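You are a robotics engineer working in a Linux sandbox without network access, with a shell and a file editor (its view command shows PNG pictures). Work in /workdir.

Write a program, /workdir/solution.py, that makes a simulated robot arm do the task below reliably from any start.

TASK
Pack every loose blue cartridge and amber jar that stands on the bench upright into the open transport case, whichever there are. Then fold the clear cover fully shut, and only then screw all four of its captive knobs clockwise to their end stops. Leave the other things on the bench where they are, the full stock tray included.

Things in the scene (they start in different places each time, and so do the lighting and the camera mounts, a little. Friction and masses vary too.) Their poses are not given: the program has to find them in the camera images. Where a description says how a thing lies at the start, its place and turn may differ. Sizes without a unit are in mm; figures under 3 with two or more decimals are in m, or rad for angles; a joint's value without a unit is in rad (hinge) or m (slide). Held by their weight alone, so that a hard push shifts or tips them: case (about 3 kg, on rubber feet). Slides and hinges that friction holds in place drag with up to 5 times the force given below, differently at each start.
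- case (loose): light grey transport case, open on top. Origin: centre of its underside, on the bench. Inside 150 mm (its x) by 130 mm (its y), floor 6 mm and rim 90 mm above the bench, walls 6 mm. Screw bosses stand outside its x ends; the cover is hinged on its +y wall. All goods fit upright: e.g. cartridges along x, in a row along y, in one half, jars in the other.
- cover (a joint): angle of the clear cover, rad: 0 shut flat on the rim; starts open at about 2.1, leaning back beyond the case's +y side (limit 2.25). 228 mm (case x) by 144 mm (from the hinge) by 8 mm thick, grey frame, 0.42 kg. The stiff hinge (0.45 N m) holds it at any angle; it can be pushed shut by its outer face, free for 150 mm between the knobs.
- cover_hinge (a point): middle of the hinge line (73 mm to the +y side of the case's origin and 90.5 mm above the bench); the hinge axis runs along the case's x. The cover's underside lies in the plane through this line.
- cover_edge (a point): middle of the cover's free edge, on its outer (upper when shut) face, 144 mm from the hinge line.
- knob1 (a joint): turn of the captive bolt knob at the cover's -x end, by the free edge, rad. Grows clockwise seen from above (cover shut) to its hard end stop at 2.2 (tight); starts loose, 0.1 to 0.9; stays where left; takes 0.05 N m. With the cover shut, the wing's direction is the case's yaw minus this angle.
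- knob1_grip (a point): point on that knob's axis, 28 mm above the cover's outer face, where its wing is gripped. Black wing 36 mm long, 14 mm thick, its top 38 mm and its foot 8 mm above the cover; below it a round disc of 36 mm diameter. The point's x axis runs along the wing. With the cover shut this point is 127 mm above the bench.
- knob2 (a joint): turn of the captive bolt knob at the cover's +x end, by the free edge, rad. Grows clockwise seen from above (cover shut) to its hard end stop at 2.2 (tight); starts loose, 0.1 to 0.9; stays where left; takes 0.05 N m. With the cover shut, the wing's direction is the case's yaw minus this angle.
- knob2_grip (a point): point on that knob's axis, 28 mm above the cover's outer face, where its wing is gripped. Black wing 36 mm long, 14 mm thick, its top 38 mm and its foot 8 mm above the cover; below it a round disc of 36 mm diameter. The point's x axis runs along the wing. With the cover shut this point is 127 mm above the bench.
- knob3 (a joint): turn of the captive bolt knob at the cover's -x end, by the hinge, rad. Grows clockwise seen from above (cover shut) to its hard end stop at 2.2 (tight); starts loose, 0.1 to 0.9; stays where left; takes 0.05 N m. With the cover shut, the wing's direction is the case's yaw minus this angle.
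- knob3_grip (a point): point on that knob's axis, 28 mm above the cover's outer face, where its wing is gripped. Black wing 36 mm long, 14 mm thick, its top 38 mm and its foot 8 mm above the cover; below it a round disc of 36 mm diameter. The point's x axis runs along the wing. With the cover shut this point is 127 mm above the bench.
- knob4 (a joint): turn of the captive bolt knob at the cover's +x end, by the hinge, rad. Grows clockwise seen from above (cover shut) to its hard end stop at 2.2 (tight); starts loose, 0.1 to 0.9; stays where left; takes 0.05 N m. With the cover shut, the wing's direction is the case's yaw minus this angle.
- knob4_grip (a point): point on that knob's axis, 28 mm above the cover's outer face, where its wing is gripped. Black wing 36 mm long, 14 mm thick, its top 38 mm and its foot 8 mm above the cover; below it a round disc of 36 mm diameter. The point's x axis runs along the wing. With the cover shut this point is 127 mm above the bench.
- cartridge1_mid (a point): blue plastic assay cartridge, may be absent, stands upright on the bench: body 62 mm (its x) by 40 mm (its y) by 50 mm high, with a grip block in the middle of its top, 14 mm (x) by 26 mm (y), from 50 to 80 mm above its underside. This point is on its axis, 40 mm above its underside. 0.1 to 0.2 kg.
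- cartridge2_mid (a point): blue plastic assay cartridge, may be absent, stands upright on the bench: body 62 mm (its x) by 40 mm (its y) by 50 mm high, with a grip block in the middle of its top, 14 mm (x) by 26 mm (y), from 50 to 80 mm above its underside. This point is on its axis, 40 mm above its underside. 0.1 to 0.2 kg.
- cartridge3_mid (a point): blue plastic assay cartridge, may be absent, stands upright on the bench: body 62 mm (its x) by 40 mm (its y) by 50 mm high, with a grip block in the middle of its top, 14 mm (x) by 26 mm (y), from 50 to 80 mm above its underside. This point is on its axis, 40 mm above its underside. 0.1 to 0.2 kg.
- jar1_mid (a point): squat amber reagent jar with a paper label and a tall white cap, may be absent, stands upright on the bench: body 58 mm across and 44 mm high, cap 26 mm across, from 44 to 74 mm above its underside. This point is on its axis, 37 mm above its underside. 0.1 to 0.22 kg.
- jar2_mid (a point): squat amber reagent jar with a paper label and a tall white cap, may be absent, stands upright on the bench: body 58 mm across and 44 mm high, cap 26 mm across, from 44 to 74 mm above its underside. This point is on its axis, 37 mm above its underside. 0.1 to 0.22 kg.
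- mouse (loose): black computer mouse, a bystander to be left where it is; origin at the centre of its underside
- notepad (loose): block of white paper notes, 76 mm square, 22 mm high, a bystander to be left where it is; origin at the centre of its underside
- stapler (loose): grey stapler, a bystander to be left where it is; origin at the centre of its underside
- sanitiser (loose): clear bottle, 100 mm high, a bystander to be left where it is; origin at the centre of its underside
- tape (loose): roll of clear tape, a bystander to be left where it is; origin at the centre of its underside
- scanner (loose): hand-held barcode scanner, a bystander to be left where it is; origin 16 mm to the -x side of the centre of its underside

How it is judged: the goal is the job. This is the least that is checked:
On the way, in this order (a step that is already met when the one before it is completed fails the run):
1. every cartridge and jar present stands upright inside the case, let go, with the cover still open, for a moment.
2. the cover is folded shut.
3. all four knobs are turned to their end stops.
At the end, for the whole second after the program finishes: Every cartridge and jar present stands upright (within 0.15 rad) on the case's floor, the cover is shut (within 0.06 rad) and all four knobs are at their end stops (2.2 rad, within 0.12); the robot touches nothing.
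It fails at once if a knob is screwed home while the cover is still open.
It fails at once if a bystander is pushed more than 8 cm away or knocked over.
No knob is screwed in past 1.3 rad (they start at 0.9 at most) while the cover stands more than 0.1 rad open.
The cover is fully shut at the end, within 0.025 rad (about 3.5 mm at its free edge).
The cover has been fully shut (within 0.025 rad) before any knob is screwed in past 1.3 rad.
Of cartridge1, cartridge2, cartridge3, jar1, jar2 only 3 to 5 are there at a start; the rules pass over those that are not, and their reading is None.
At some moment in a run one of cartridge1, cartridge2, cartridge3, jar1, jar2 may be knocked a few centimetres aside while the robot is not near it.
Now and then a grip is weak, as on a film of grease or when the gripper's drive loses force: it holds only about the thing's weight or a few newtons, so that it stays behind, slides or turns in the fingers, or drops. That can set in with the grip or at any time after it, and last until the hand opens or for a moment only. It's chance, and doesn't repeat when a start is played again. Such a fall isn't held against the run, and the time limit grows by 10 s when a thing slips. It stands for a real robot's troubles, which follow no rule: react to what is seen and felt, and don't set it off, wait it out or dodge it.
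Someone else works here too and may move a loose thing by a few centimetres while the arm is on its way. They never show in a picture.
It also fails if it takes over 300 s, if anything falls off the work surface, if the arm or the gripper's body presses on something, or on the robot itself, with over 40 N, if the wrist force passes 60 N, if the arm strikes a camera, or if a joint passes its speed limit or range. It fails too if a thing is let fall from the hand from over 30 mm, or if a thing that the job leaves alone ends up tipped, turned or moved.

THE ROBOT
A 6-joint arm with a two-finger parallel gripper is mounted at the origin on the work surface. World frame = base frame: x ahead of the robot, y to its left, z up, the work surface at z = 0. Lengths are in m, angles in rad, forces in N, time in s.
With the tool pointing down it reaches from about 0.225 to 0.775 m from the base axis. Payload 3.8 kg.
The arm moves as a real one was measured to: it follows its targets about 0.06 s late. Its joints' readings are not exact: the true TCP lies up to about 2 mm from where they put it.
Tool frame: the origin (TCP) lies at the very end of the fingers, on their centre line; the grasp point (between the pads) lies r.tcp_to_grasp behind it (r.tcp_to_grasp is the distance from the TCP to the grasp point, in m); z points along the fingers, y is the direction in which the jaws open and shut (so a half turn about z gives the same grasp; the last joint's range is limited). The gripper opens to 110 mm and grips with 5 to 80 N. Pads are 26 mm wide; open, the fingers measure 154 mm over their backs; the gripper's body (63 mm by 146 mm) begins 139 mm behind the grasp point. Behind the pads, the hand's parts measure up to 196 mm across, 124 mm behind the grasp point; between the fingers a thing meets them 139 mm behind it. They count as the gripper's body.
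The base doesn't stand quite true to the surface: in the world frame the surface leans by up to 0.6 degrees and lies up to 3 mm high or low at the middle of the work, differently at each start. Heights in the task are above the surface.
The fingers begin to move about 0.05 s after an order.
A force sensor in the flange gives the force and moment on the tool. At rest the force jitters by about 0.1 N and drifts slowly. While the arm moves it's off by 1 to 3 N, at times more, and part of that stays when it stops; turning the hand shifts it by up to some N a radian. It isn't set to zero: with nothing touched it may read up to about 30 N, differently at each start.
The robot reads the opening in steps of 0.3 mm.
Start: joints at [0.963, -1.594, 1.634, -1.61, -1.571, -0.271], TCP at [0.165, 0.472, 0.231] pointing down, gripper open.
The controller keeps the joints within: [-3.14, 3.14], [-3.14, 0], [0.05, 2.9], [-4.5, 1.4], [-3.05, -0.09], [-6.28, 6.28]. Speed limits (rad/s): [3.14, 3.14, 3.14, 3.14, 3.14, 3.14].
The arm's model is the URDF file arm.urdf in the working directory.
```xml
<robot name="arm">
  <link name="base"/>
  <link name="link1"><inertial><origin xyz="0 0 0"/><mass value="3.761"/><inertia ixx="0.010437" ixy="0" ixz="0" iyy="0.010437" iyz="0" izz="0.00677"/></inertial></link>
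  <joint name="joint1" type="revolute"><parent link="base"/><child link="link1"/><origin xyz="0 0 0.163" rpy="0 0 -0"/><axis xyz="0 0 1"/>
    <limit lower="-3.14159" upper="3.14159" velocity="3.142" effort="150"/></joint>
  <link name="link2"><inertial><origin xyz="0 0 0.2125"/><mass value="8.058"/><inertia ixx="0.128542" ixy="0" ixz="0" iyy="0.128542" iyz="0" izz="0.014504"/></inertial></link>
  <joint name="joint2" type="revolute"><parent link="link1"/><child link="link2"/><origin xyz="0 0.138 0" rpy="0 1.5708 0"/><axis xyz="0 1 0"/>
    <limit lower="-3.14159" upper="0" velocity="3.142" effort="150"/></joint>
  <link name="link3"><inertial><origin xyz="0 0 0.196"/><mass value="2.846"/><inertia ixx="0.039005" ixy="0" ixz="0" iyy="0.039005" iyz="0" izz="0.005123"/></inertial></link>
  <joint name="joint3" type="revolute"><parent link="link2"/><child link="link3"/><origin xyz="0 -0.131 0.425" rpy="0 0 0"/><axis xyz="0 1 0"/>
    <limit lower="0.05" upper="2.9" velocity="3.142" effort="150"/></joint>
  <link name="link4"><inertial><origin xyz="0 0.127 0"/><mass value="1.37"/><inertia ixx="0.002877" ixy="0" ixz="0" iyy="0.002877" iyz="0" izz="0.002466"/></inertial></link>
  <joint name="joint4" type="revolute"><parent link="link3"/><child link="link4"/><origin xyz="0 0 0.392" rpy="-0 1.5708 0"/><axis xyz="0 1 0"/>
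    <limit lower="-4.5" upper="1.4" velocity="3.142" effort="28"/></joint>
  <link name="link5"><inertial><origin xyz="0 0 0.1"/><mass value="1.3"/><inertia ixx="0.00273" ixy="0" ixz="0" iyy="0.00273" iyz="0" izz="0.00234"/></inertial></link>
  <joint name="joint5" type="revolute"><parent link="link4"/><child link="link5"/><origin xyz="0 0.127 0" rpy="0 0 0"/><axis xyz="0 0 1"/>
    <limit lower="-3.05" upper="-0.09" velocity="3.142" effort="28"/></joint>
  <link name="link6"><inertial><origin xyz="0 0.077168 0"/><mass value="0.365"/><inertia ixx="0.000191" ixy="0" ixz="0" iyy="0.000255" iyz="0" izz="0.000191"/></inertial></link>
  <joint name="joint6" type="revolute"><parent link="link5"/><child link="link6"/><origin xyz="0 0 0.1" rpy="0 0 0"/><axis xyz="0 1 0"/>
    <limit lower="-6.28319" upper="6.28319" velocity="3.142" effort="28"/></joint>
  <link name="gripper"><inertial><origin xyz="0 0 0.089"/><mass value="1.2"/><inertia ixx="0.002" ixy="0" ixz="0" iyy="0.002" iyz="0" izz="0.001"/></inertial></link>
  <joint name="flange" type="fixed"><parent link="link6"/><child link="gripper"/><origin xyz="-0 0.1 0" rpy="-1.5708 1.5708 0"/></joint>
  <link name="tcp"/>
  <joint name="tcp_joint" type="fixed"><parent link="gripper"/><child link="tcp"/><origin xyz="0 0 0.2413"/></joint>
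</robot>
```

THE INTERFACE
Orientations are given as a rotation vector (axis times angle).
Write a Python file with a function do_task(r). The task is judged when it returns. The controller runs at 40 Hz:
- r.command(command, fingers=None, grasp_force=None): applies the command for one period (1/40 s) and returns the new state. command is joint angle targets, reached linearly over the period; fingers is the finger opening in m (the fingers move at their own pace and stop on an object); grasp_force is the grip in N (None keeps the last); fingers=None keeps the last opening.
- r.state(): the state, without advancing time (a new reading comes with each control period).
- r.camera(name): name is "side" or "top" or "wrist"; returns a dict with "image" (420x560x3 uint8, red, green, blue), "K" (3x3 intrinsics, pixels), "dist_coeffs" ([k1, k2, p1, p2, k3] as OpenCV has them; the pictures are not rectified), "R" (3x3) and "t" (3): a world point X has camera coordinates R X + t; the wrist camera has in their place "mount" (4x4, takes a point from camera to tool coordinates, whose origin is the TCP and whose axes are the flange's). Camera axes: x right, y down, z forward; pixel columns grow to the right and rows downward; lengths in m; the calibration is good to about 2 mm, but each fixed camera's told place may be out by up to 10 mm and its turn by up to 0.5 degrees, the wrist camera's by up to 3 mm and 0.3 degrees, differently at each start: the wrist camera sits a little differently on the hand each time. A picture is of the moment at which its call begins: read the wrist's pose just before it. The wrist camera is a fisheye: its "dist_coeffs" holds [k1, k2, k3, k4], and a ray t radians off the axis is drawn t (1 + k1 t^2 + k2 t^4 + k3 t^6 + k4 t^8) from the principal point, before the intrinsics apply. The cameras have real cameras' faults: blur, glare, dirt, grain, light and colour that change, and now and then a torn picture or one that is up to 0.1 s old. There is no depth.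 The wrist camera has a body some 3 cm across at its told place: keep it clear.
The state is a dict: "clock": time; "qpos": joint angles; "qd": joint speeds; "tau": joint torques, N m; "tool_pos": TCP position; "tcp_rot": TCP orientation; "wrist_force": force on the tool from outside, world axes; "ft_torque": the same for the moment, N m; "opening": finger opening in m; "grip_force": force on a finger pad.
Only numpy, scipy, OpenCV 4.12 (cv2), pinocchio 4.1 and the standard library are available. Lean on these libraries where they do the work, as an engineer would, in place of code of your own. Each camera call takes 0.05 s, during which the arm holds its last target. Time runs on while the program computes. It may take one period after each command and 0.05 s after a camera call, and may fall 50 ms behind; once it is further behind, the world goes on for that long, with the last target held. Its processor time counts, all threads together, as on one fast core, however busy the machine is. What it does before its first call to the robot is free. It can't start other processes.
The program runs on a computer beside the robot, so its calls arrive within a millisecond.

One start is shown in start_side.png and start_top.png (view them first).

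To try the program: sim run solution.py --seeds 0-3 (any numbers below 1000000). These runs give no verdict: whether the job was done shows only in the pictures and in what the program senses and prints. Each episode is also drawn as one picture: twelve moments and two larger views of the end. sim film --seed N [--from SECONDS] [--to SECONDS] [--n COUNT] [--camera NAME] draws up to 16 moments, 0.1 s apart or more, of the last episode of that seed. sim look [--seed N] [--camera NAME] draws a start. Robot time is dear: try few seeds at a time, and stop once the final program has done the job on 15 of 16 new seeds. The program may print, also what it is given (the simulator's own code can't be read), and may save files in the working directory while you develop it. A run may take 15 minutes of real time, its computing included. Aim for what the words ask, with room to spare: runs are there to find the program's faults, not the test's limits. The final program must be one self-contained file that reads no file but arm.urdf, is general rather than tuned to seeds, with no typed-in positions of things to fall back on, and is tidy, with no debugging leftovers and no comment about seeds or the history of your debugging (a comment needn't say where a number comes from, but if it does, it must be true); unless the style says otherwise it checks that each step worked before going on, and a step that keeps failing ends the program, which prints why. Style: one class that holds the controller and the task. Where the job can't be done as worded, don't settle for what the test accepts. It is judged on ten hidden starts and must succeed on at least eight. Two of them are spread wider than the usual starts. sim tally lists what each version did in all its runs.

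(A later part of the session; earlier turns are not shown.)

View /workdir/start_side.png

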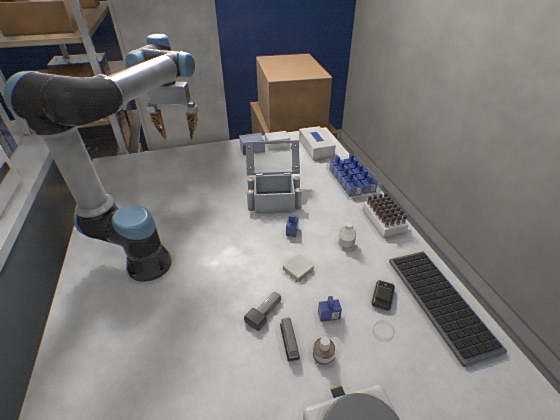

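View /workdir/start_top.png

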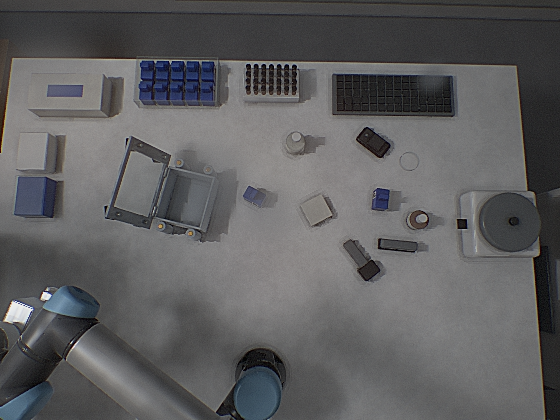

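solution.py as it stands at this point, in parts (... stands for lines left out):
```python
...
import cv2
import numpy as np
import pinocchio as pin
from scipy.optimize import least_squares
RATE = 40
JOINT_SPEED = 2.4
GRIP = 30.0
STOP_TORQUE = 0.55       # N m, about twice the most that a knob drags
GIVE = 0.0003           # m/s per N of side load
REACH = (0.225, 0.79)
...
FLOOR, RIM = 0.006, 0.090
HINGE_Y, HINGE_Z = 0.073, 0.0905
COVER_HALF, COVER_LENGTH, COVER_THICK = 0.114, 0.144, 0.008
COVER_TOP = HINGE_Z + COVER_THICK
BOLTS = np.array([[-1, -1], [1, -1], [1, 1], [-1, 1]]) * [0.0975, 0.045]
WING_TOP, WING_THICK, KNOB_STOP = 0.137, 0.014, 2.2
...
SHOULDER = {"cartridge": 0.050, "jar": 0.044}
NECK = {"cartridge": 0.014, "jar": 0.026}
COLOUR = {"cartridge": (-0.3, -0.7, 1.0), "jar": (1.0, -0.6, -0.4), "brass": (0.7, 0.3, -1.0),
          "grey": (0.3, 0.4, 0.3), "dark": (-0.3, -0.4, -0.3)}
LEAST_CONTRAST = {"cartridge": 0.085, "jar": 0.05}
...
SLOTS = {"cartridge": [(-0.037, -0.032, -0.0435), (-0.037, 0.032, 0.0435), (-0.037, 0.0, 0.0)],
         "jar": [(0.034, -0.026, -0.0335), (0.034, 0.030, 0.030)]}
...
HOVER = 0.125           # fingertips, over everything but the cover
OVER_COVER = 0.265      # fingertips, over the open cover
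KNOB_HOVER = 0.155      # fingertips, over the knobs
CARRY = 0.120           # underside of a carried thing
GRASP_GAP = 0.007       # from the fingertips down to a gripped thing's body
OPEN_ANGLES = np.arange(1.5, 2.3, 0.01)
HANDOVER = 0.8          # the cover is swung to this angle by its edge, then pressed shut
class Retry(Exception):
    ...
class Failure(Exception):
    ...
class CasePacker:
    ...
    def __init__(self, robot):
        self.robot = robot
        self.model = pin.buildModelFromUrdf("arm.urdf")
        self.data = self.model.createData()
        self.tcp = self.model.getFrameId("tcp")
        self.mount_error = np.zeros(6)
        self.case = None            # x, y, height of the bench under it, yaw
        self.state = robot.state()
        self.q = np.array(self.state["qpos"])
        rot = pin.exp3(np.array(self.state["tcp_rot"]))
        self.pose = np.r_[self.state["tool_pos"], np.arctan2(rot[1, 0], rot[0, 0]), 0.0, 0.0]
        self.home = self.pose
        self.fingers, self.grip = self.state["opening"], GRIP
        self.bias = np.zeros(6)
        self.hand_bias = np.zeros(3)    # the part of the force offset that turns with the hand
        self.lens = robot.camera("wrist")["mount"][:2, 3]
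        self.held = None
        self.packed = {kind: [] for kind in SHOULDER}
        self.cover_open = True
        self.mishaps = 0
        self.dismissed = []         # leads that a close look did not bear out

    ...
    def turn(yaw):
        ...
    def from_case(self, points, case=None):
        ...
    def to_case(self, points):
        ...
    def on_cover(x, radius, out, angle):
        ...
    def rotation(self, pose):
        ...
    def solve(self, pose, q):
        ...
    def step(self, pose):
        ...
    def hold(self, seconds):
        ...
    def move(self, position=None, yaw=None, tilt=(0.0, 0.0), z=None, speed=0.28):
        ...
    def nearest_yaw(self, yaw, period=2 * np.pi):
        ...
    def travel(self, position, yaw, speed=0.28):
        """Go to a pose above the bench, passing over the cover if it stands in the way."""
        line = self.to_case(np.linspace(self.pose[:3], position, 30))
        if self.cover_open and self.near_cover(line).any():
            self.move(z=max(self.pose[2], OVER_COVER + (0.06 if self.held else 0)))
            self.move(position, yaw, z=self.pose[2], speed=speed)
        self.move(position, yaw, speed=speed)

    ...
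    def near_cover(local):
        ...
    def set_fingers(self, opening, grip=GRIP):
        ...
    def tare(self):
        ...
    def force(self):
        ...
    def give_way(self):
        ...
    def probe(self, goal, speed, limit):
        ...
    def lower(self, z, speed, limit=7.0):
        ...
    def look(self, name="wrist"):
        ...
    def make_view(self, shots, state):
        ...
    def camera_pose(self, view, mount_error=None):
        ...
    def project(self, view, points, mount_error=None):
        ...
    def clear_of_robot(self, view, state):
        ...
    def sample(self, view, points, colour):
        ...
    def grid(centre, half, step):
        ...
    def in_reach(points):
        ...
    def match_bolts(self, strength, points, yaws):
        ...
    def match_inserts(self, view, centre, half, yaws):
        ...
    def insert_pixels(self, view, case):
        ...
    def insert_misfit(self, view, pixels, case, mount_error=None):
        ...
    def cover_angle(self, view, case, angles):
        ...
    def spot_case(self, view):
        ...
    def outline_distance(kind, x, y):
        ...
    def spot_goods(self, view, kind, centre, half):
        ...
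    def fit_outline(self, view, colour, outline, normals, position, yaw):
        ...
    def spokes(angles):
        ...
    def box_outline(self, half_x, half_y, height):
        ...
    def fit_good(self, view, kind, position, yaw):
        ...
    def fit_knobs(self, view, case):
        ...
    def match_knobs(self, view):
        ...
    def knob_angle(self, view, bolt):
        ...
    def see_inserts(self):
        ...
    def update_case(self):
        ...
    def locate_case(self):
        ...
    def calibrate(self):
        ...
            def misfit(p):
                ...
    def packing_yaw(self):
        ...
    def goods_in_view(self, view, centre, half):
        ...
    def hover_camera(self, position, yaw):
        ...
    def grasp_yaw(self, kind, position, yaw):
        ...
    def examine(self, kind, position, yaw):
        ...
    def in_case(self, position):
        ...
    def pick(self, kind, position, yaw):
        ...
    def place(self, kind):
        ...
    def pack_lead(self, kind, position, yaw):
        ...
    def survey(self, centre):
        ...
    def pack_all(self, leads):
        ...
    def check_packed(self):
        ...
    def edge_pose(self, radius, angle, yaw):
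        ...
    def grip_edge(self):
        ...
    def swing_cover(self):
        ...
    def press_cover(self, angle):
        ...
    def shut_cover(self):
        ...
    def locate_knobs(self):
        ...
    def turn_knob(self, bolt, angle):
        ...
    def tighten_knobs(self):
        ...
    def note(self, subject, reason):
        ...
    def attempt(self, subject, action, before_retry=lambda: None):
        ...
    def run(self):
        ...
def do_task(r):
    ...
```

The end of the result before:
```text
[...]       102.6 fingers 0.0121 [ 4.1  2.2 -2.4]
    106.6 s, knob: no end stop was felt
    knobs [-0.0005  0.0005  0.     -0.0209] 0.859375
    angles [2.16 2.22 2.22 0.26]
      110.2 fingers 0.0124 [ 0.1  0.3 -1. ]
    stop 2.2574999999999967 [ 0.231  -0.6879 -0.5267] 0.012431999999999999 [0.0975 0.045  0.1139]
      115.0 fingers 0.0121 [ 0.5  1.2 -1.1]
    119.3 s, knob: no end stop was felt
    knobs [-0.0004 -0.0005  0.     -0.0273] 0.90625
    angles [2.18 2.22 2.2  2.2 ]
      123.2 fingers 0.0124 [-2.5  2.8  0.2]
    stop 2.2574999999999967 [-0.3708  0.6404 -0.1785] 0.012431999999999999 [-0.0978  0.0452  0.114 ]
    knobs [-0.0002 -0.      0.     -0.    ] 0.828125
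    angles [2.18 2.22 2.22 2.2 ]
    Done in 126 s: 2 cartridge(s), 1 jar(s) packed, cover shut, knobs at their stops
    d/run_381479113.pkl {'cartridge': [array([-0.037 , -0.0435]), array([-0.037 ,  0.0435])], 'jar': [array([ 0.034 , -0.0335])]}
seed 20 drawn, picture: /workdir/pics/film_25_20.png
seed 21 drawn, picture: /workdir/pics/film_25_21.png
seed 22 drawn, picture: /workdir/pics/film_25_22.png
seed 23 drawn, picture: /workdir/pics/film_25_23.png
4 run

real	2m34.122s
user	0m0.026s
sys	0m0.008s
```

```bash
cd /workdir; cat > t4.py <<'E'
exec(open('lib.py').read())
def show(f,a,b,k=2):
    V,T=load(f);print(f)
    for s,p,h,bi in [x for x in T if a<x[0]['clock']<b][::k]:
        print('%.2f'%s['clock'],p[:4],'open %.1f grip %.1f'%(s['opening']*1e3,s['grip_force']),(s['wrist_force']-bi[:3]).round(1),(s['ft_torque']-bi[3:]).round(2))
show('d/run_378750086.pkl',25.9,27.2)
show('d/run_378750086.pkl',36.8,40,4)
show('d/run_381479113.pkl',77.8,82.3,4)
show('d/run_378750086.pkl',87.5,91.3,6)
E
python3 t4.py
```

```text
d/run_378750086.pkl
25.93 [ 0.4802 -0.2962  0.0637 -4.6958] open 45.9 grip 0.0 [ 3.  -5.8  1. ] [-0.01 -0.02 -0.02]
25.98 [ 0.4802 -0.2962  0.0607 -4.6958] open 45.9 grip 0.0 [ 3.6 -5.3  0.6] [-0.01 -0.02 -0.01]
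26.02 [ 0.4802 -0.2962  0.0577 -4.6958] open 45.9 grip 0.0 [ 3.7 -5.5  0.8] [-0.01 -0.   -0.  ]
26.07 [ 0.4802 -0.2962  0.0547 -4.6958] open 45.9 grip 0.0 [ 3.  -5.9  0.5] [-0.01  0.   -0.  ]
26.12 [ 0.4802 -0.2962  0.0519 -4.6958] open 45.9 grip 0.0 [ 3.2 -6.1  0.3] [-0.02 -0.03 -0.  ]
26.18 [ 0.4802 -0.2962  0.0505 -4.6958] open 45.9 grip 0.0 [ 3.3 -6.  -0.1] [-0.03 -0.02 -0.02]
26.23 [ 0.4802 -0.2962  0.0505 -4.6958] open 45.9 grip 0.0 [ 3.1 -5.8 -0.4] [-0.01  0.02 -0.01]
26.27 [ 0.4802 -0.2962  0.0505 -4.6958] open 37.0 grip 0.0 [ 3.2 -5.8  0.5] [-0.02 -0.01 -0.01]
26.32 [ 0.4802 -0.2962  0.0505 -4.6958] open 22.2 grip 30.8 [ 2.3 -6.5 -1. ] [-0.19  0.39 -0.  ]
26.38 [ 0.4802 -0.2962  0.0505 -4.6958] open 21.9 grip 30.0 [ 3.6 -6.  -1.1] [-0.05 -0.03 -0.01]
26.43 [ 0.4802 -0.2962  0.0505 -4.6958] open 21.9 grip 30.0 [ 3.6 -5.7 -0.8] [-0.05 -0.03 -0.01]
26.48 [ 0.4802 -0.2962  0.0505 -4.6958] open 21.9 grip 30.0 [ 3.5 -5.7 -1.2] [-0.04 -0.03 -0.01]
26.52 [ 0.4802 -0.2962  0.0516 -4.6958] open 22.8 grip 16.5 [ 3.8 -5.9 -1.7] [-0.05 -0.08  0.  ]
26.57 [ 0.4802 -0.2962  0.0564 -4.6958] open 24.0 grip 7.7 [ 3.6 -5.8 -2.4] [-0.03 -0.1  -0.01]
26.62 [ 0.4802 -0.2962  0.0623 -4.6958] open 24.0 grip 7.0 [ 3.4 -5.8 -1.7] [ 0.03  0.05 -0.01]
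26.68 [ 0.4802 -0.2962  0.0653 -4.6958] open 23.4 grip 6.9 [ 3.5 -5.7  1.2] [ 0.02  0.1  -0.01]
26.73 [ 0.4802 -0.2962  0.0656 -4.6958] open 23.1 grip 6.9 [ 3.5 -5.6  1.3] [-0.02  0.02 -0.  ]
26.77 [ 0.4802 -0.2962  0.0676 -4.6958] open 23.1 grip 6.9 [ 4.1 -5.9 -1. ] [-0.07 -0.11 -0.01]
26.82 [ 0.4802 -0.2962  0.074  -4.6958] open 22.8 grip 6.9 [ 3.7 -5.7 -3.2] [-0.03 -0.07  0.  ]
26.88 [ 0.4802 -0.2962  0.0852 -4.6958] open 21.3 grip 6.7 [ 3.8 -5.5 -3.3] [-0.01 -0.06 -0.01]
26.93 [ 0.4802 -0.2962  0.0925 -4.6958] open 8.3 grip 0.0 [ 2.3 -5.1 -0.1] [ 0.17  0.24 -0.01]
26.98 [ 0.4802 -0.2962  0.0925 -4.6958] open 8.0 grip 0.0 [ 4.1 -6.1  5.3] [-0.11 -0.12 -0.  ]
27.02 [ 0.4802 -0.2962  0.0925 -4.6958] open 21.9 grip 0.0 [ 3.3 -5.6  0.4] [-0.    0.01  0.  ]
27.07 [ 0.4802 -0.2962  0.0925 -4.6958] open 32.3 grip 0.0 [ 3.6 -5.3  0. ] [ 0.01  0.03 -0.01]
27.12 [ 0.4802 -0.2962  0.0925 -4.6958] open 36.1 grip 0.0 [ 3.7 -5.7 -0.3] [ 0.    0.01 -0.01]
27.18 [ 0.4802 -0.2962  0.0925 -4.6958] open 37.3 grip 0.0 [ 3.6 -5.5  0.1] [-0.  0. -0.]
d/run_378750086.pkl
36.83 [ 0.4789 -0.2958  0.0505 -4.6958] open 45.9 grip 0.0 [ 3.4 -4.7 -0.8] [0.02 0.02 0.  ]
36.92 [ 0.4789 -0.2958  0.0505 -4.6958] open 22.2 grip 30.8 [ 2.3 -5.2 -1.3] [-0.16  0.34  0.02]
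37.02 [ 0.4789 -0.2958  0.0505 -4.6958] open 21.9 grip 30.0 [ 3.7 -4.8 -1.1] [-0.03 -0.04  0.03]
37.12 [ 0.4789 -0.2958  0.0516 -4.6958] open 21.9 grip 30.0 [ 3.9 -4.4 -1.8] [-0.02 -0.02  0.02]
37.23 [ 0.4789 -0.2958  0.0623 -4.6958] open 21.9 grip 30.0 [ 2.8 -4.6 -3.7] [0.04 0.06 0.02]
37.33 [ 0.4789 -0.2958  0.0656 -4.6958] open 21.9 grip 30.0 [ 3.9 -5.1  0.1] [-0.04 -0.05  0.01]
37.42 [ 0.4789 -0.2958  0.074  -4.6958] open 21.9 grip 30.0 [ 4.2 -4.9 -4.9] [0.01 0.   0.02]
37.52 [ 0.4789 -0.2958  0.1005 -4.6958] open 21.9 grip 30.0 [ 3.7 -4.  -5.7] [0.   0.   0.02]
37.62 [ 0.4789 -0.2958  0.1355 -4.6958] open 21.9 grip 30.0 [ 3.7 -5.6 -3. ] [0.02 0.02 0.02]
37.73 [ 0.4789 -0.2958  0.162  -4.6958] open 21.9 grip 30.0 [ 3.7 -4.1  1.2] [0.01 0.01 0.01]
37.83 [ 0.4789 -0.2958  0.1704 -4.6958] open 21.9 grip 30.0 [ 3.7 -4.8  1.4] [-0.    0.01  0.01]
37.92 [ 0.479  -0.2953  0.1705 -4.6958] open 21.9 grip 30.0 [ 3.5 -5.  -2.5] [-0.02  0.02  0.02]
38.02 [ 0.4801 -0.2906  0.1705 -4.6958] open 21.9 grip 30.0 [ 3.8 -6.1 -2.3] [-0.2   0.06  0.01]
38.12 [ 0.4832 -0.2777  0.1705 -4.6958] open 21.9 grip 30.0 [ 3.6 -5.9 -1.9] [-0.31  0.08  0.03]
38.23 [ 0.4886 -0.2548  0.1705 -4.6958] open 21.9 grip 30.0 [ 3.4 -6.  -2.1] [-0.35  0.09  0.02]
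38.33 [ 0.4963 -0.2221  0.1705 -4.6958] open 21.9 grip 30.0 [ 3.8 -7.3 -1.5] [-0.32  0.07  0.01]
38.42 [ 0.5061 -0.1809  0.1705 -4.6958] open 21.9 grip 30.0 [ 4.3 -6.  -1.7] [-0.25  0.06  0.02]
38.52 [ 0.5173 -0.1335  0.1705 -4.6958] open 21.9 grip 30.0 [ 3.6 -4.9 -1.8] [-0.16  0.04  0.  ]
38.62 [ 0.5293 -0.0832  0.1705 -4.6958] open 21.9 grip 30.0 [ 4.2 -5.6 -2.1] [-0.05  0.01  0.01]
38.73 [ 0.5411 -0.0333  0.1705 -4.6958] open 21.9 grip 30.0 [ 3.5 -5.  -2.7] [ 0.06 -0.01  0.01]
38.83 [ 0.552   0.0127  0.1705 -4.6958] open 21.9 grip 30.0 [ 3.9 -4.4 -1.2] [ 0.17 -0.05  0.02]
38.92 [ 0.5614  0.052   0.1705 -4.6958] open 21.9 grip 30.0 [ 3.8 -4.4 -2.3] [ 0.26 -0.07 -0.  ]
39.02 [ 0.5685  0.0824  0.1705 -4.6958] open 21.9 grip 30.0 [ 4.4 -3.8 -3.1] [ 0.32 -0.08  0.01]
39.12 [ 0.5734  0.1026  0.1705 -4.6958] open 21.9 grip 30.0 [ 3.5 -3.3 -1.6] [ 0.33 -0.1  -0.  ]
39.23 [ 0.5759  0.1133  0.1705 -4.6958] open 21.9 grip 30.0 [ 4.  -3.8 -2. ] [ 0.3  -0.08 -0.01]
39.33 [ 0.5766  0.1165  0.1705 -4.6958] open 21.9 grip 30.0 [ 3.5 -4.5 -2.3] [ 0.18 -0.05  0.  ]
39.42 [ 0.5767  0.1166  0.1705 -4.6958] open 21.9 grip 30.0 [ 3.6 -5.3 -2.5] [ 0.03 -0.01  0.  ]
39.52 [ 0.5767  0.1166  0.1705 -4.6958] open 21.9 grip 30.0 [ 3.5 -5.2 -2.2] [-0.03  0.01  0.  ]
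39.62 [ 0.5767  0.1166  0.1705 -4.6958] open 21.9 grip 30.0 [ 3.2 -5.4 -2.2] [-0.01  0.01 -0.  ]
39.88 [ 0.5767  0.1166  0.1705 -4.6958] open 21.9 grip 30.0 [ 2.9 -5.3 -2.3] [-0.01  0.01  0.  ]
39.98 [ 0.5767  0.1166  0.1705 -4.6958] open 21.9 grip 30.0 [ 3.2 -5.2 -2.3] [ 0.   -0.    0.01]
d/run_381479113.pkl
77.82 [ 0.3656  0.2244  0.1148 -0.9518] open 40.0 grip 0.0 [ 1.6  5.6 -0.7] [-0.   -0.04  0.02]
77.92 [ 0.3656  0.2244  0.1148 -0.9518] open 23.1 grip 0.0 [1.6 5.8 0.1] [ 0.01 -0.    0.01]
78.02 [ 0.3656  0.2244  0.1148 -0.9518] open 12.1 grip 30.0 [ 1.   5.3 -0. ] [-0.13  0.22 -0.13]
78.12 [ 0.3656  0.2244  0.1148 -0.9543] open 12.1 grip 30.0 [ 0.8  5.4 -0.1] [-0.14  0.21 -0.11]
78.22 [ 0.3655  0.2244  0.1148 -0.9893] open 11.8 grip 30.0 [ 1.7  5.5 -0.2] [-0.14  0.18  0.05]
78.32 [ 0.3655  0.2244  0.1148 -1.0643] open 11.8 grip 30.0 [ 1.6  4.5 -0.6] [-0.15  0.15  0.13]
78.42 [ 0.3655  0.2244  0.1148 -1.1768] open 11.8 grip 30.0 [2.4 4.9 0. ] [-0.16  0.15  0.07]
78.52 [ 0.3654  0.2244  0.1148 -1.2968] open 11.8 grip 30.0 [ 2.6  5.1 -0.4] [-0.18  0.15  0.04]
78.62 [ 0.3654  0.2244  0.1148 -1.4168] open 11.8 grip 30.0 [3.3 4.4 0.5] [-0.18  0.16 -0.02]
78.72 [ 0.3654  0.2244  0.1148 -1.5368] open 11.8 grip 30.0 [ 4.3  3.9 -0.5] [-0.16  0.18 -0.09]
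78.82 [ 0.3653  0.2244  0.1148 -1.6568] open 11.8 grip 30.0 [4.5 3.1 0.1] [-0.16  0.21 -0.17]
78.92 [ 0.3653  0.2244  0.1148 -1.7768] open 11.8 grip 30.0 [ 4.1  1.8 -0.1] [-0.16  0.23 -0.24]
79.02 [ 0.3653  0.2244  0.1148 -1.8968] open 11.8 grip 30.0 [5.1 1.5 0. ] [-0.1   0.2  -0.33]
79.12 [ 0.3652  0.2244  0.1148 -2.0168] open 11.8 grip 30.0 [ 5.4  1.1 -0.2] [-0.07  0.21 -0.38]
79.22 [ 0.3652  0.2244  0.1148 -2.1173] open 11.8 grip 30.0 [5.5 0.7 0.3] [-0.05  0.24 -0.47]
79.32 [ 0.3652  0.2244  0.1148 -2.1908] open 11.8 grip 30.0 [ 5.3 -0.1  0.1] [-0.01  0.23 -0.51]
79.42 [ 0.3652  0.2244  0.1148 -2.2447] open 11.8 grip 30.0 [ 5.  -0.2  0.1] [ 0.    0.2  -0.57]
79.52 [ 0.3651  0.2244  0.1148 -2.2841] open 11.8 grip 30.0 [ 4.9 -0.8 -0.7] [ 0.03  0.16 -0.59]
79.62 [ 0.3651  0.2244  0.1148 -2.3147] open 11.8 grip 30.0 [ 5.3 -0.4 -0.3] [ 0.05  0.12 -0.6 ]
79.72 [ 0.3651  0.2244  0.1148 -2.3447] open 11.8 grip 30.0 [ 5.  -0.6  0.4] [ 0.03  0.05 -0.62]
79.82 [ 0.3651  0.2244  0.1148 -2.3747] open 11.8 grip 30.0 [ 5.4 -1.2 -0.3] [ 0.07 -0.03 -0.64]
79.92 [ 0.365   0.2244  0.1147 -2.4047] open 12.1 grip 30.0 [ 5.6 -1.1 -0.7] [ 0.09 -0.02 -0.65]
80.02 [ 0.365   0.2244  0.1147 -2.4347] open 12.1 grip 30.2 [ 5.4 -1.6 -0.2] [ 0.1   0.02 -0.43]
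80.12 [ 0.365   0.2244  0.1147 -2.4647] open 12.4 grip 30.5 [ 5.4 -1.3 -0.1] [ 0.1  -0.03 -0.2 ]
80.22 [ 0.365   0.2244  0.1147 -2.4947] open 13.0 grip 30.8 [ 5.4 -1.9 -0.4] [ 0.07 -0.06 -0.03]
80.32 [ 0.365   0.2244  0.1147 -2.5247] open 13.3 grip 31.9 [ 5.7 -2.4 -0.1] [ 0.08 -0.06  0.03]
80.42 [ 0.365   0.2244  0.1147 -2.5547] open 13.9 grip 33.2 [ 5.7 -2.3 -0.4] [ 0.06 -0.04  0.17]
80.52 [ 0.365   0.2244  0.1147 -2.5847] open 14.5 grip 34.0 [ 4.7 -2.6  0.5] [-0.14  0.19  0.22]
80.62 [ 0.365   0.2244  0.1147 -2.6147] open 15.1 grip 35.0 [ 5.5 -2.4 -0.3] [ 0.06 -0.11  0.27]
80.72 [ 0.365   0.2244  0.1147 -2.6447] open 15.7 grip 35.8 [ 5.7 -2.5 -0.1] [ 0.13 -0.22  0.3 ]
80.82 [ 0.365   0.2244  0.1147 -2.6747] open 16.3 grip 36.8 [ 4.5 -1.8  0.4] [0.43 0.31 0.37]
80.92 [ 0.3649  0.2244  0.1147 -2.7047] open 16.9 grip 37.4 [ 3.1 -1.4  1.3] [0.42 0.72 0.38]
81.02 [ 0.3649  0.2245  0.1148 -2.7347] open 17.8 grip 38.5 [ 2.5 -1.2  1. ] [0.66 0.83 0.43]
81.12 [ 0.3648  0.2245  0.1148 -2.7647] open 18.4 grip 39.7 [ 2.1 -0.9  0.8] [0.91 0.92 0.49]
81.22 [ 0.3647  0.2246  0.1148 -2.7947] open 18.9 grip 40.5 [2.2 0.1 0.2] [1.19 0.96 0.53]
81.32 [ 0.3647  0.2246  0.1148 -2.7947] open 28.4 grip 0.0 [ 5.5 -3.7 -0.4] [ 0.08 -0.09 -0.95]
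81.42 [ 0.3647  0.2246  0.1148 -2.7947] open 38.5 grip 0.0 [ 4.7 -3.4 -0.5] [ 0.11 -0.   -0.97]
81.52 [ 0.3647  0.2246  0.1148 -2.7947] open 40.0 grip 0.0 [ 4.3 -3.6 -0.4] [ 0.12 -0.01 -0.96]
81.62 [ 0.3647  0.2246  0.1148 -2.7947] open 40.0 grip 0.0 [ 4.1 -3.7 -0.5] [ 0.12 -0.01 -0.97]
81.72 [ 0.3647  0.2246  0.1207 -2.7947] open 40.0 grip 0.0 [ 3.8 -3.8 -2.8] [ 0.13 -0.03 -0.99]
81.82 [ 0.3647  0.2246  0.1407 -2.7947] open 40.0 grip 0.0 [ 4.6 -3.9 -2.5] [ 0.09  0.02 -0.96]
81.92 [ 0.3647  0.2246  0.1549 -2.7947] open 40.0 grip 0.0 [ 5.1 -4.   1.5] [ 0.13 -0.   -0.94]
82.02 [ 0.3648  0.2246  0.1558 -2.7933] open 40.0 grip 0.0 [ 5.2 -2.9  0.2] [ 0.13  0.02 -0.95]
82.12 [ 0.368   0.2229  0.1563 -2.7631] open 40.0 grip 0.0 [ 4.4 -3.2 -1. ] [ 0.19  0.13 -0.96]
82.22 [ 0.3773  0.2178  0.1576 -2.673 ] open 40.0 grip 0.0 [ 4.2 -2.8 -0.4] [ 0.2   0.17 -0.97]
d/run_378750086.pkl
87.51 [ 0.446   0.0955  0.1135 -0.211 ] open 12.1 grip 29.8 [-4.7  1.7 -1.2] [ 1.35 -0.44  0.23]
87.66 [ 0.4461  0.0956  0.1134 -0.2935] open 12.1 grip 29.8 [-5.5  0.8 -0.1] [ 0.98 -0.18  0.26]
87.81 [ 0.4461  0.0957  0.1134 -0.4585] open 12.1 grip 29.9 [-6.2  0.9 -0. ] [ 0.63 -0.01  0.26]
87.96 [ 0.4461  0.0958  0.1135 -0.6385] open 12.1 grip 29.9 [-6.3  0.8 -0.1] [0.32 0.12 0.26]
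88.11 [ 0.4461  0.0958  0.1135 -0.8185] open 12.1 grip 29.9 [-6.5  1.2  0.6] [0.11 0.31 0.23]
88.26 [ 0.446   0.0958  0.1135 -0.9985] open 12.1 grip 29.9 [-7.1  1.5 -0.4] [-0.03  0.43  0.21]
88.41 [ 0.4459  0.0957  0.1135 -1.1785] open 12.1 grip 29.9 [-7.8  2.6  0.9] [-0.15  0.55  0.18]
88.56 [ 0.4458  0.0957  0.1135 -1.3585] open 12.1 grip 29.9 [-6.4  3.2  0.1] [-0.18  0.54  0.14]
88.71 [ 0.4457  0.0956  0.1135 -1.5385] open 12.1 grip 29.9 [-6.   4.2 -0.2] [-0.13  0.61  0.08]
88.86 [ 0.4456  0.0956  0.1136 -1.7185] open 12.1 grip 29.9 [-4.9  5.3  0.7] [-0.05  0.61  0.05]
89.01 [ 0.4455  0.0955  0.1136 -1.8867] open 12.1 grip 29.9 [-4.3  6.   0.6] [ 0.04  0.61 -0.01]
89.16 [ 0.4454  0.0955  0.1136 -1.9976] open 12.1 grip 29.9 [-3.1  6.6 -0.2] [ 0.14  0.53 -0.05]
89.31 [ 0.4453  0.0955  0.1136 -2.067 ] open 12.1 grip 29.9 [-1.8  6.1  0.2] [ 0.18  0.44 -0.08]
89.46 [ 0.4452  0.0955  0.1136 -2.1139] open 12.1 grip 29.9 [-1.3  6.4 -0.5] [ 0.22  0.33 -0.11]
89.61 [ 0.4451  0.0955  0.1136 -2.1589] open 12.1 grip 29.9 [-1.7  6.5 -0.6] [ 0.24  0.26 -0.09]
89.76 [ 0.445   0.0955  0.1135 -2.2039] open 12.1 grip 29.9 [-0.8  6.7 -0.3] [ 0.27  0.17 -0.11]
89.91 [ 0.445   0.0955  0.1135 -2.2489] open 12.1 grip 29.9 [-0.2  6.3 -0.4] [ 0.31  0.13 -0.13]
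90.06 [ 0.4449  0.0955  0.1135 -2.2939] open 12.1 grip 30.3 [-0.2  6.2 -0.4] [0.31 0.12 0.07]
90.21 [ 0.4449  0.0956  0.1135 -2.3389] open 12.7 grip 31.4 [ 0.7  6.5 -0.4] [0.28 0.02 0.24]
90.36 [ 0.4449  0.0956  0.1135 -2.3839] open 13.0 grip 32.9 [ 0.8  6.4 -0.4] [0.26 0.01 0.39]
90.51 [ 0.4449  0.0956  0.1135 -2.4289] open 13.6 grip 34.8 [ 1.3  6.4 -0.3] [ 0.26 -0.01  0.51]
90.66 [ 0.4448  0.0956  0.1135 -2.4439] open 23.1 grip 0.0 [ 1.8  5.6 -0. ] [ 0.15 -0.09 -0.43]
90.81 [ 0.4448  0.0956  0.1135 -2.4439] open 39.4 grip 0.0 [ 1.9  5.9 -0.3] [ 0.17 -0.09 -0.44]
90.96 [ 0.4448  0.0956  0.1135 -2.4439] open 40.0 grip 0.0 [ 1.4  5.7 -0.2] [ 0.16 -0.08 -0.42]
91.11 [ 0.4448  0.0956  0.1144 -2.4439] open 40.0 grip 0.0 [ 1.9  5.9 -0. ] [ 0.17 -0.1  -0.42]
91.26 [ 0.4448  0.0956  0.1394 -2.4439] open 40.0 grip 0.0 [ 1.9  5.9 -1.5] [ 0.14 -0.06 -0.43]
```

```bash
cd /workdir; cat > t5.py <<'E'
exec(open('lib.py').read())
import sys
for f in sys.argv[1:] or glob.glob('d/run_*'):
    V,T=load(f);o=[];t0=None
    for k,(s,p,h,bi) in enumerate(T):
        g=s['grip_force']
        if g>25 and t0 is None: t0=s['clock']
        if g==0: t0=None
        if t0 and 0<g<20 and T[k+1][0]['grip_force']>0 and T[k-1][0]['grip_force']>=20: o.append((round(s['clock'],1),round(s['clock']-t0,2),h,round(p[2],3)))
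    print(f,o)
I=[]
for f in ['d/run_378750086.pkl','d/run_375837125.pkl','d/run_391326191.pkl','d/run_381479113.pkl']:
    V,T=load(f);W=[w for w in V if w['cover_open']];I+=[crop(use(W[-3]),w=140),crop(use(V[-1]),y=180)]
sheet(I)
E
python3 t5.py
```

View /workdir/m.png

```text
d/run_25584136.pkl []
d/run_378750086.pkl [(26.5, 0.2, 'jar', np.float64(0.052)), (31.8, 0.2, 'jar', np.float64(0.052))]
d/run_30663493.pkl []
d/run_381479113.pkl []
d/run_375837125.pkl []
d/run_391326191.pkl []
```

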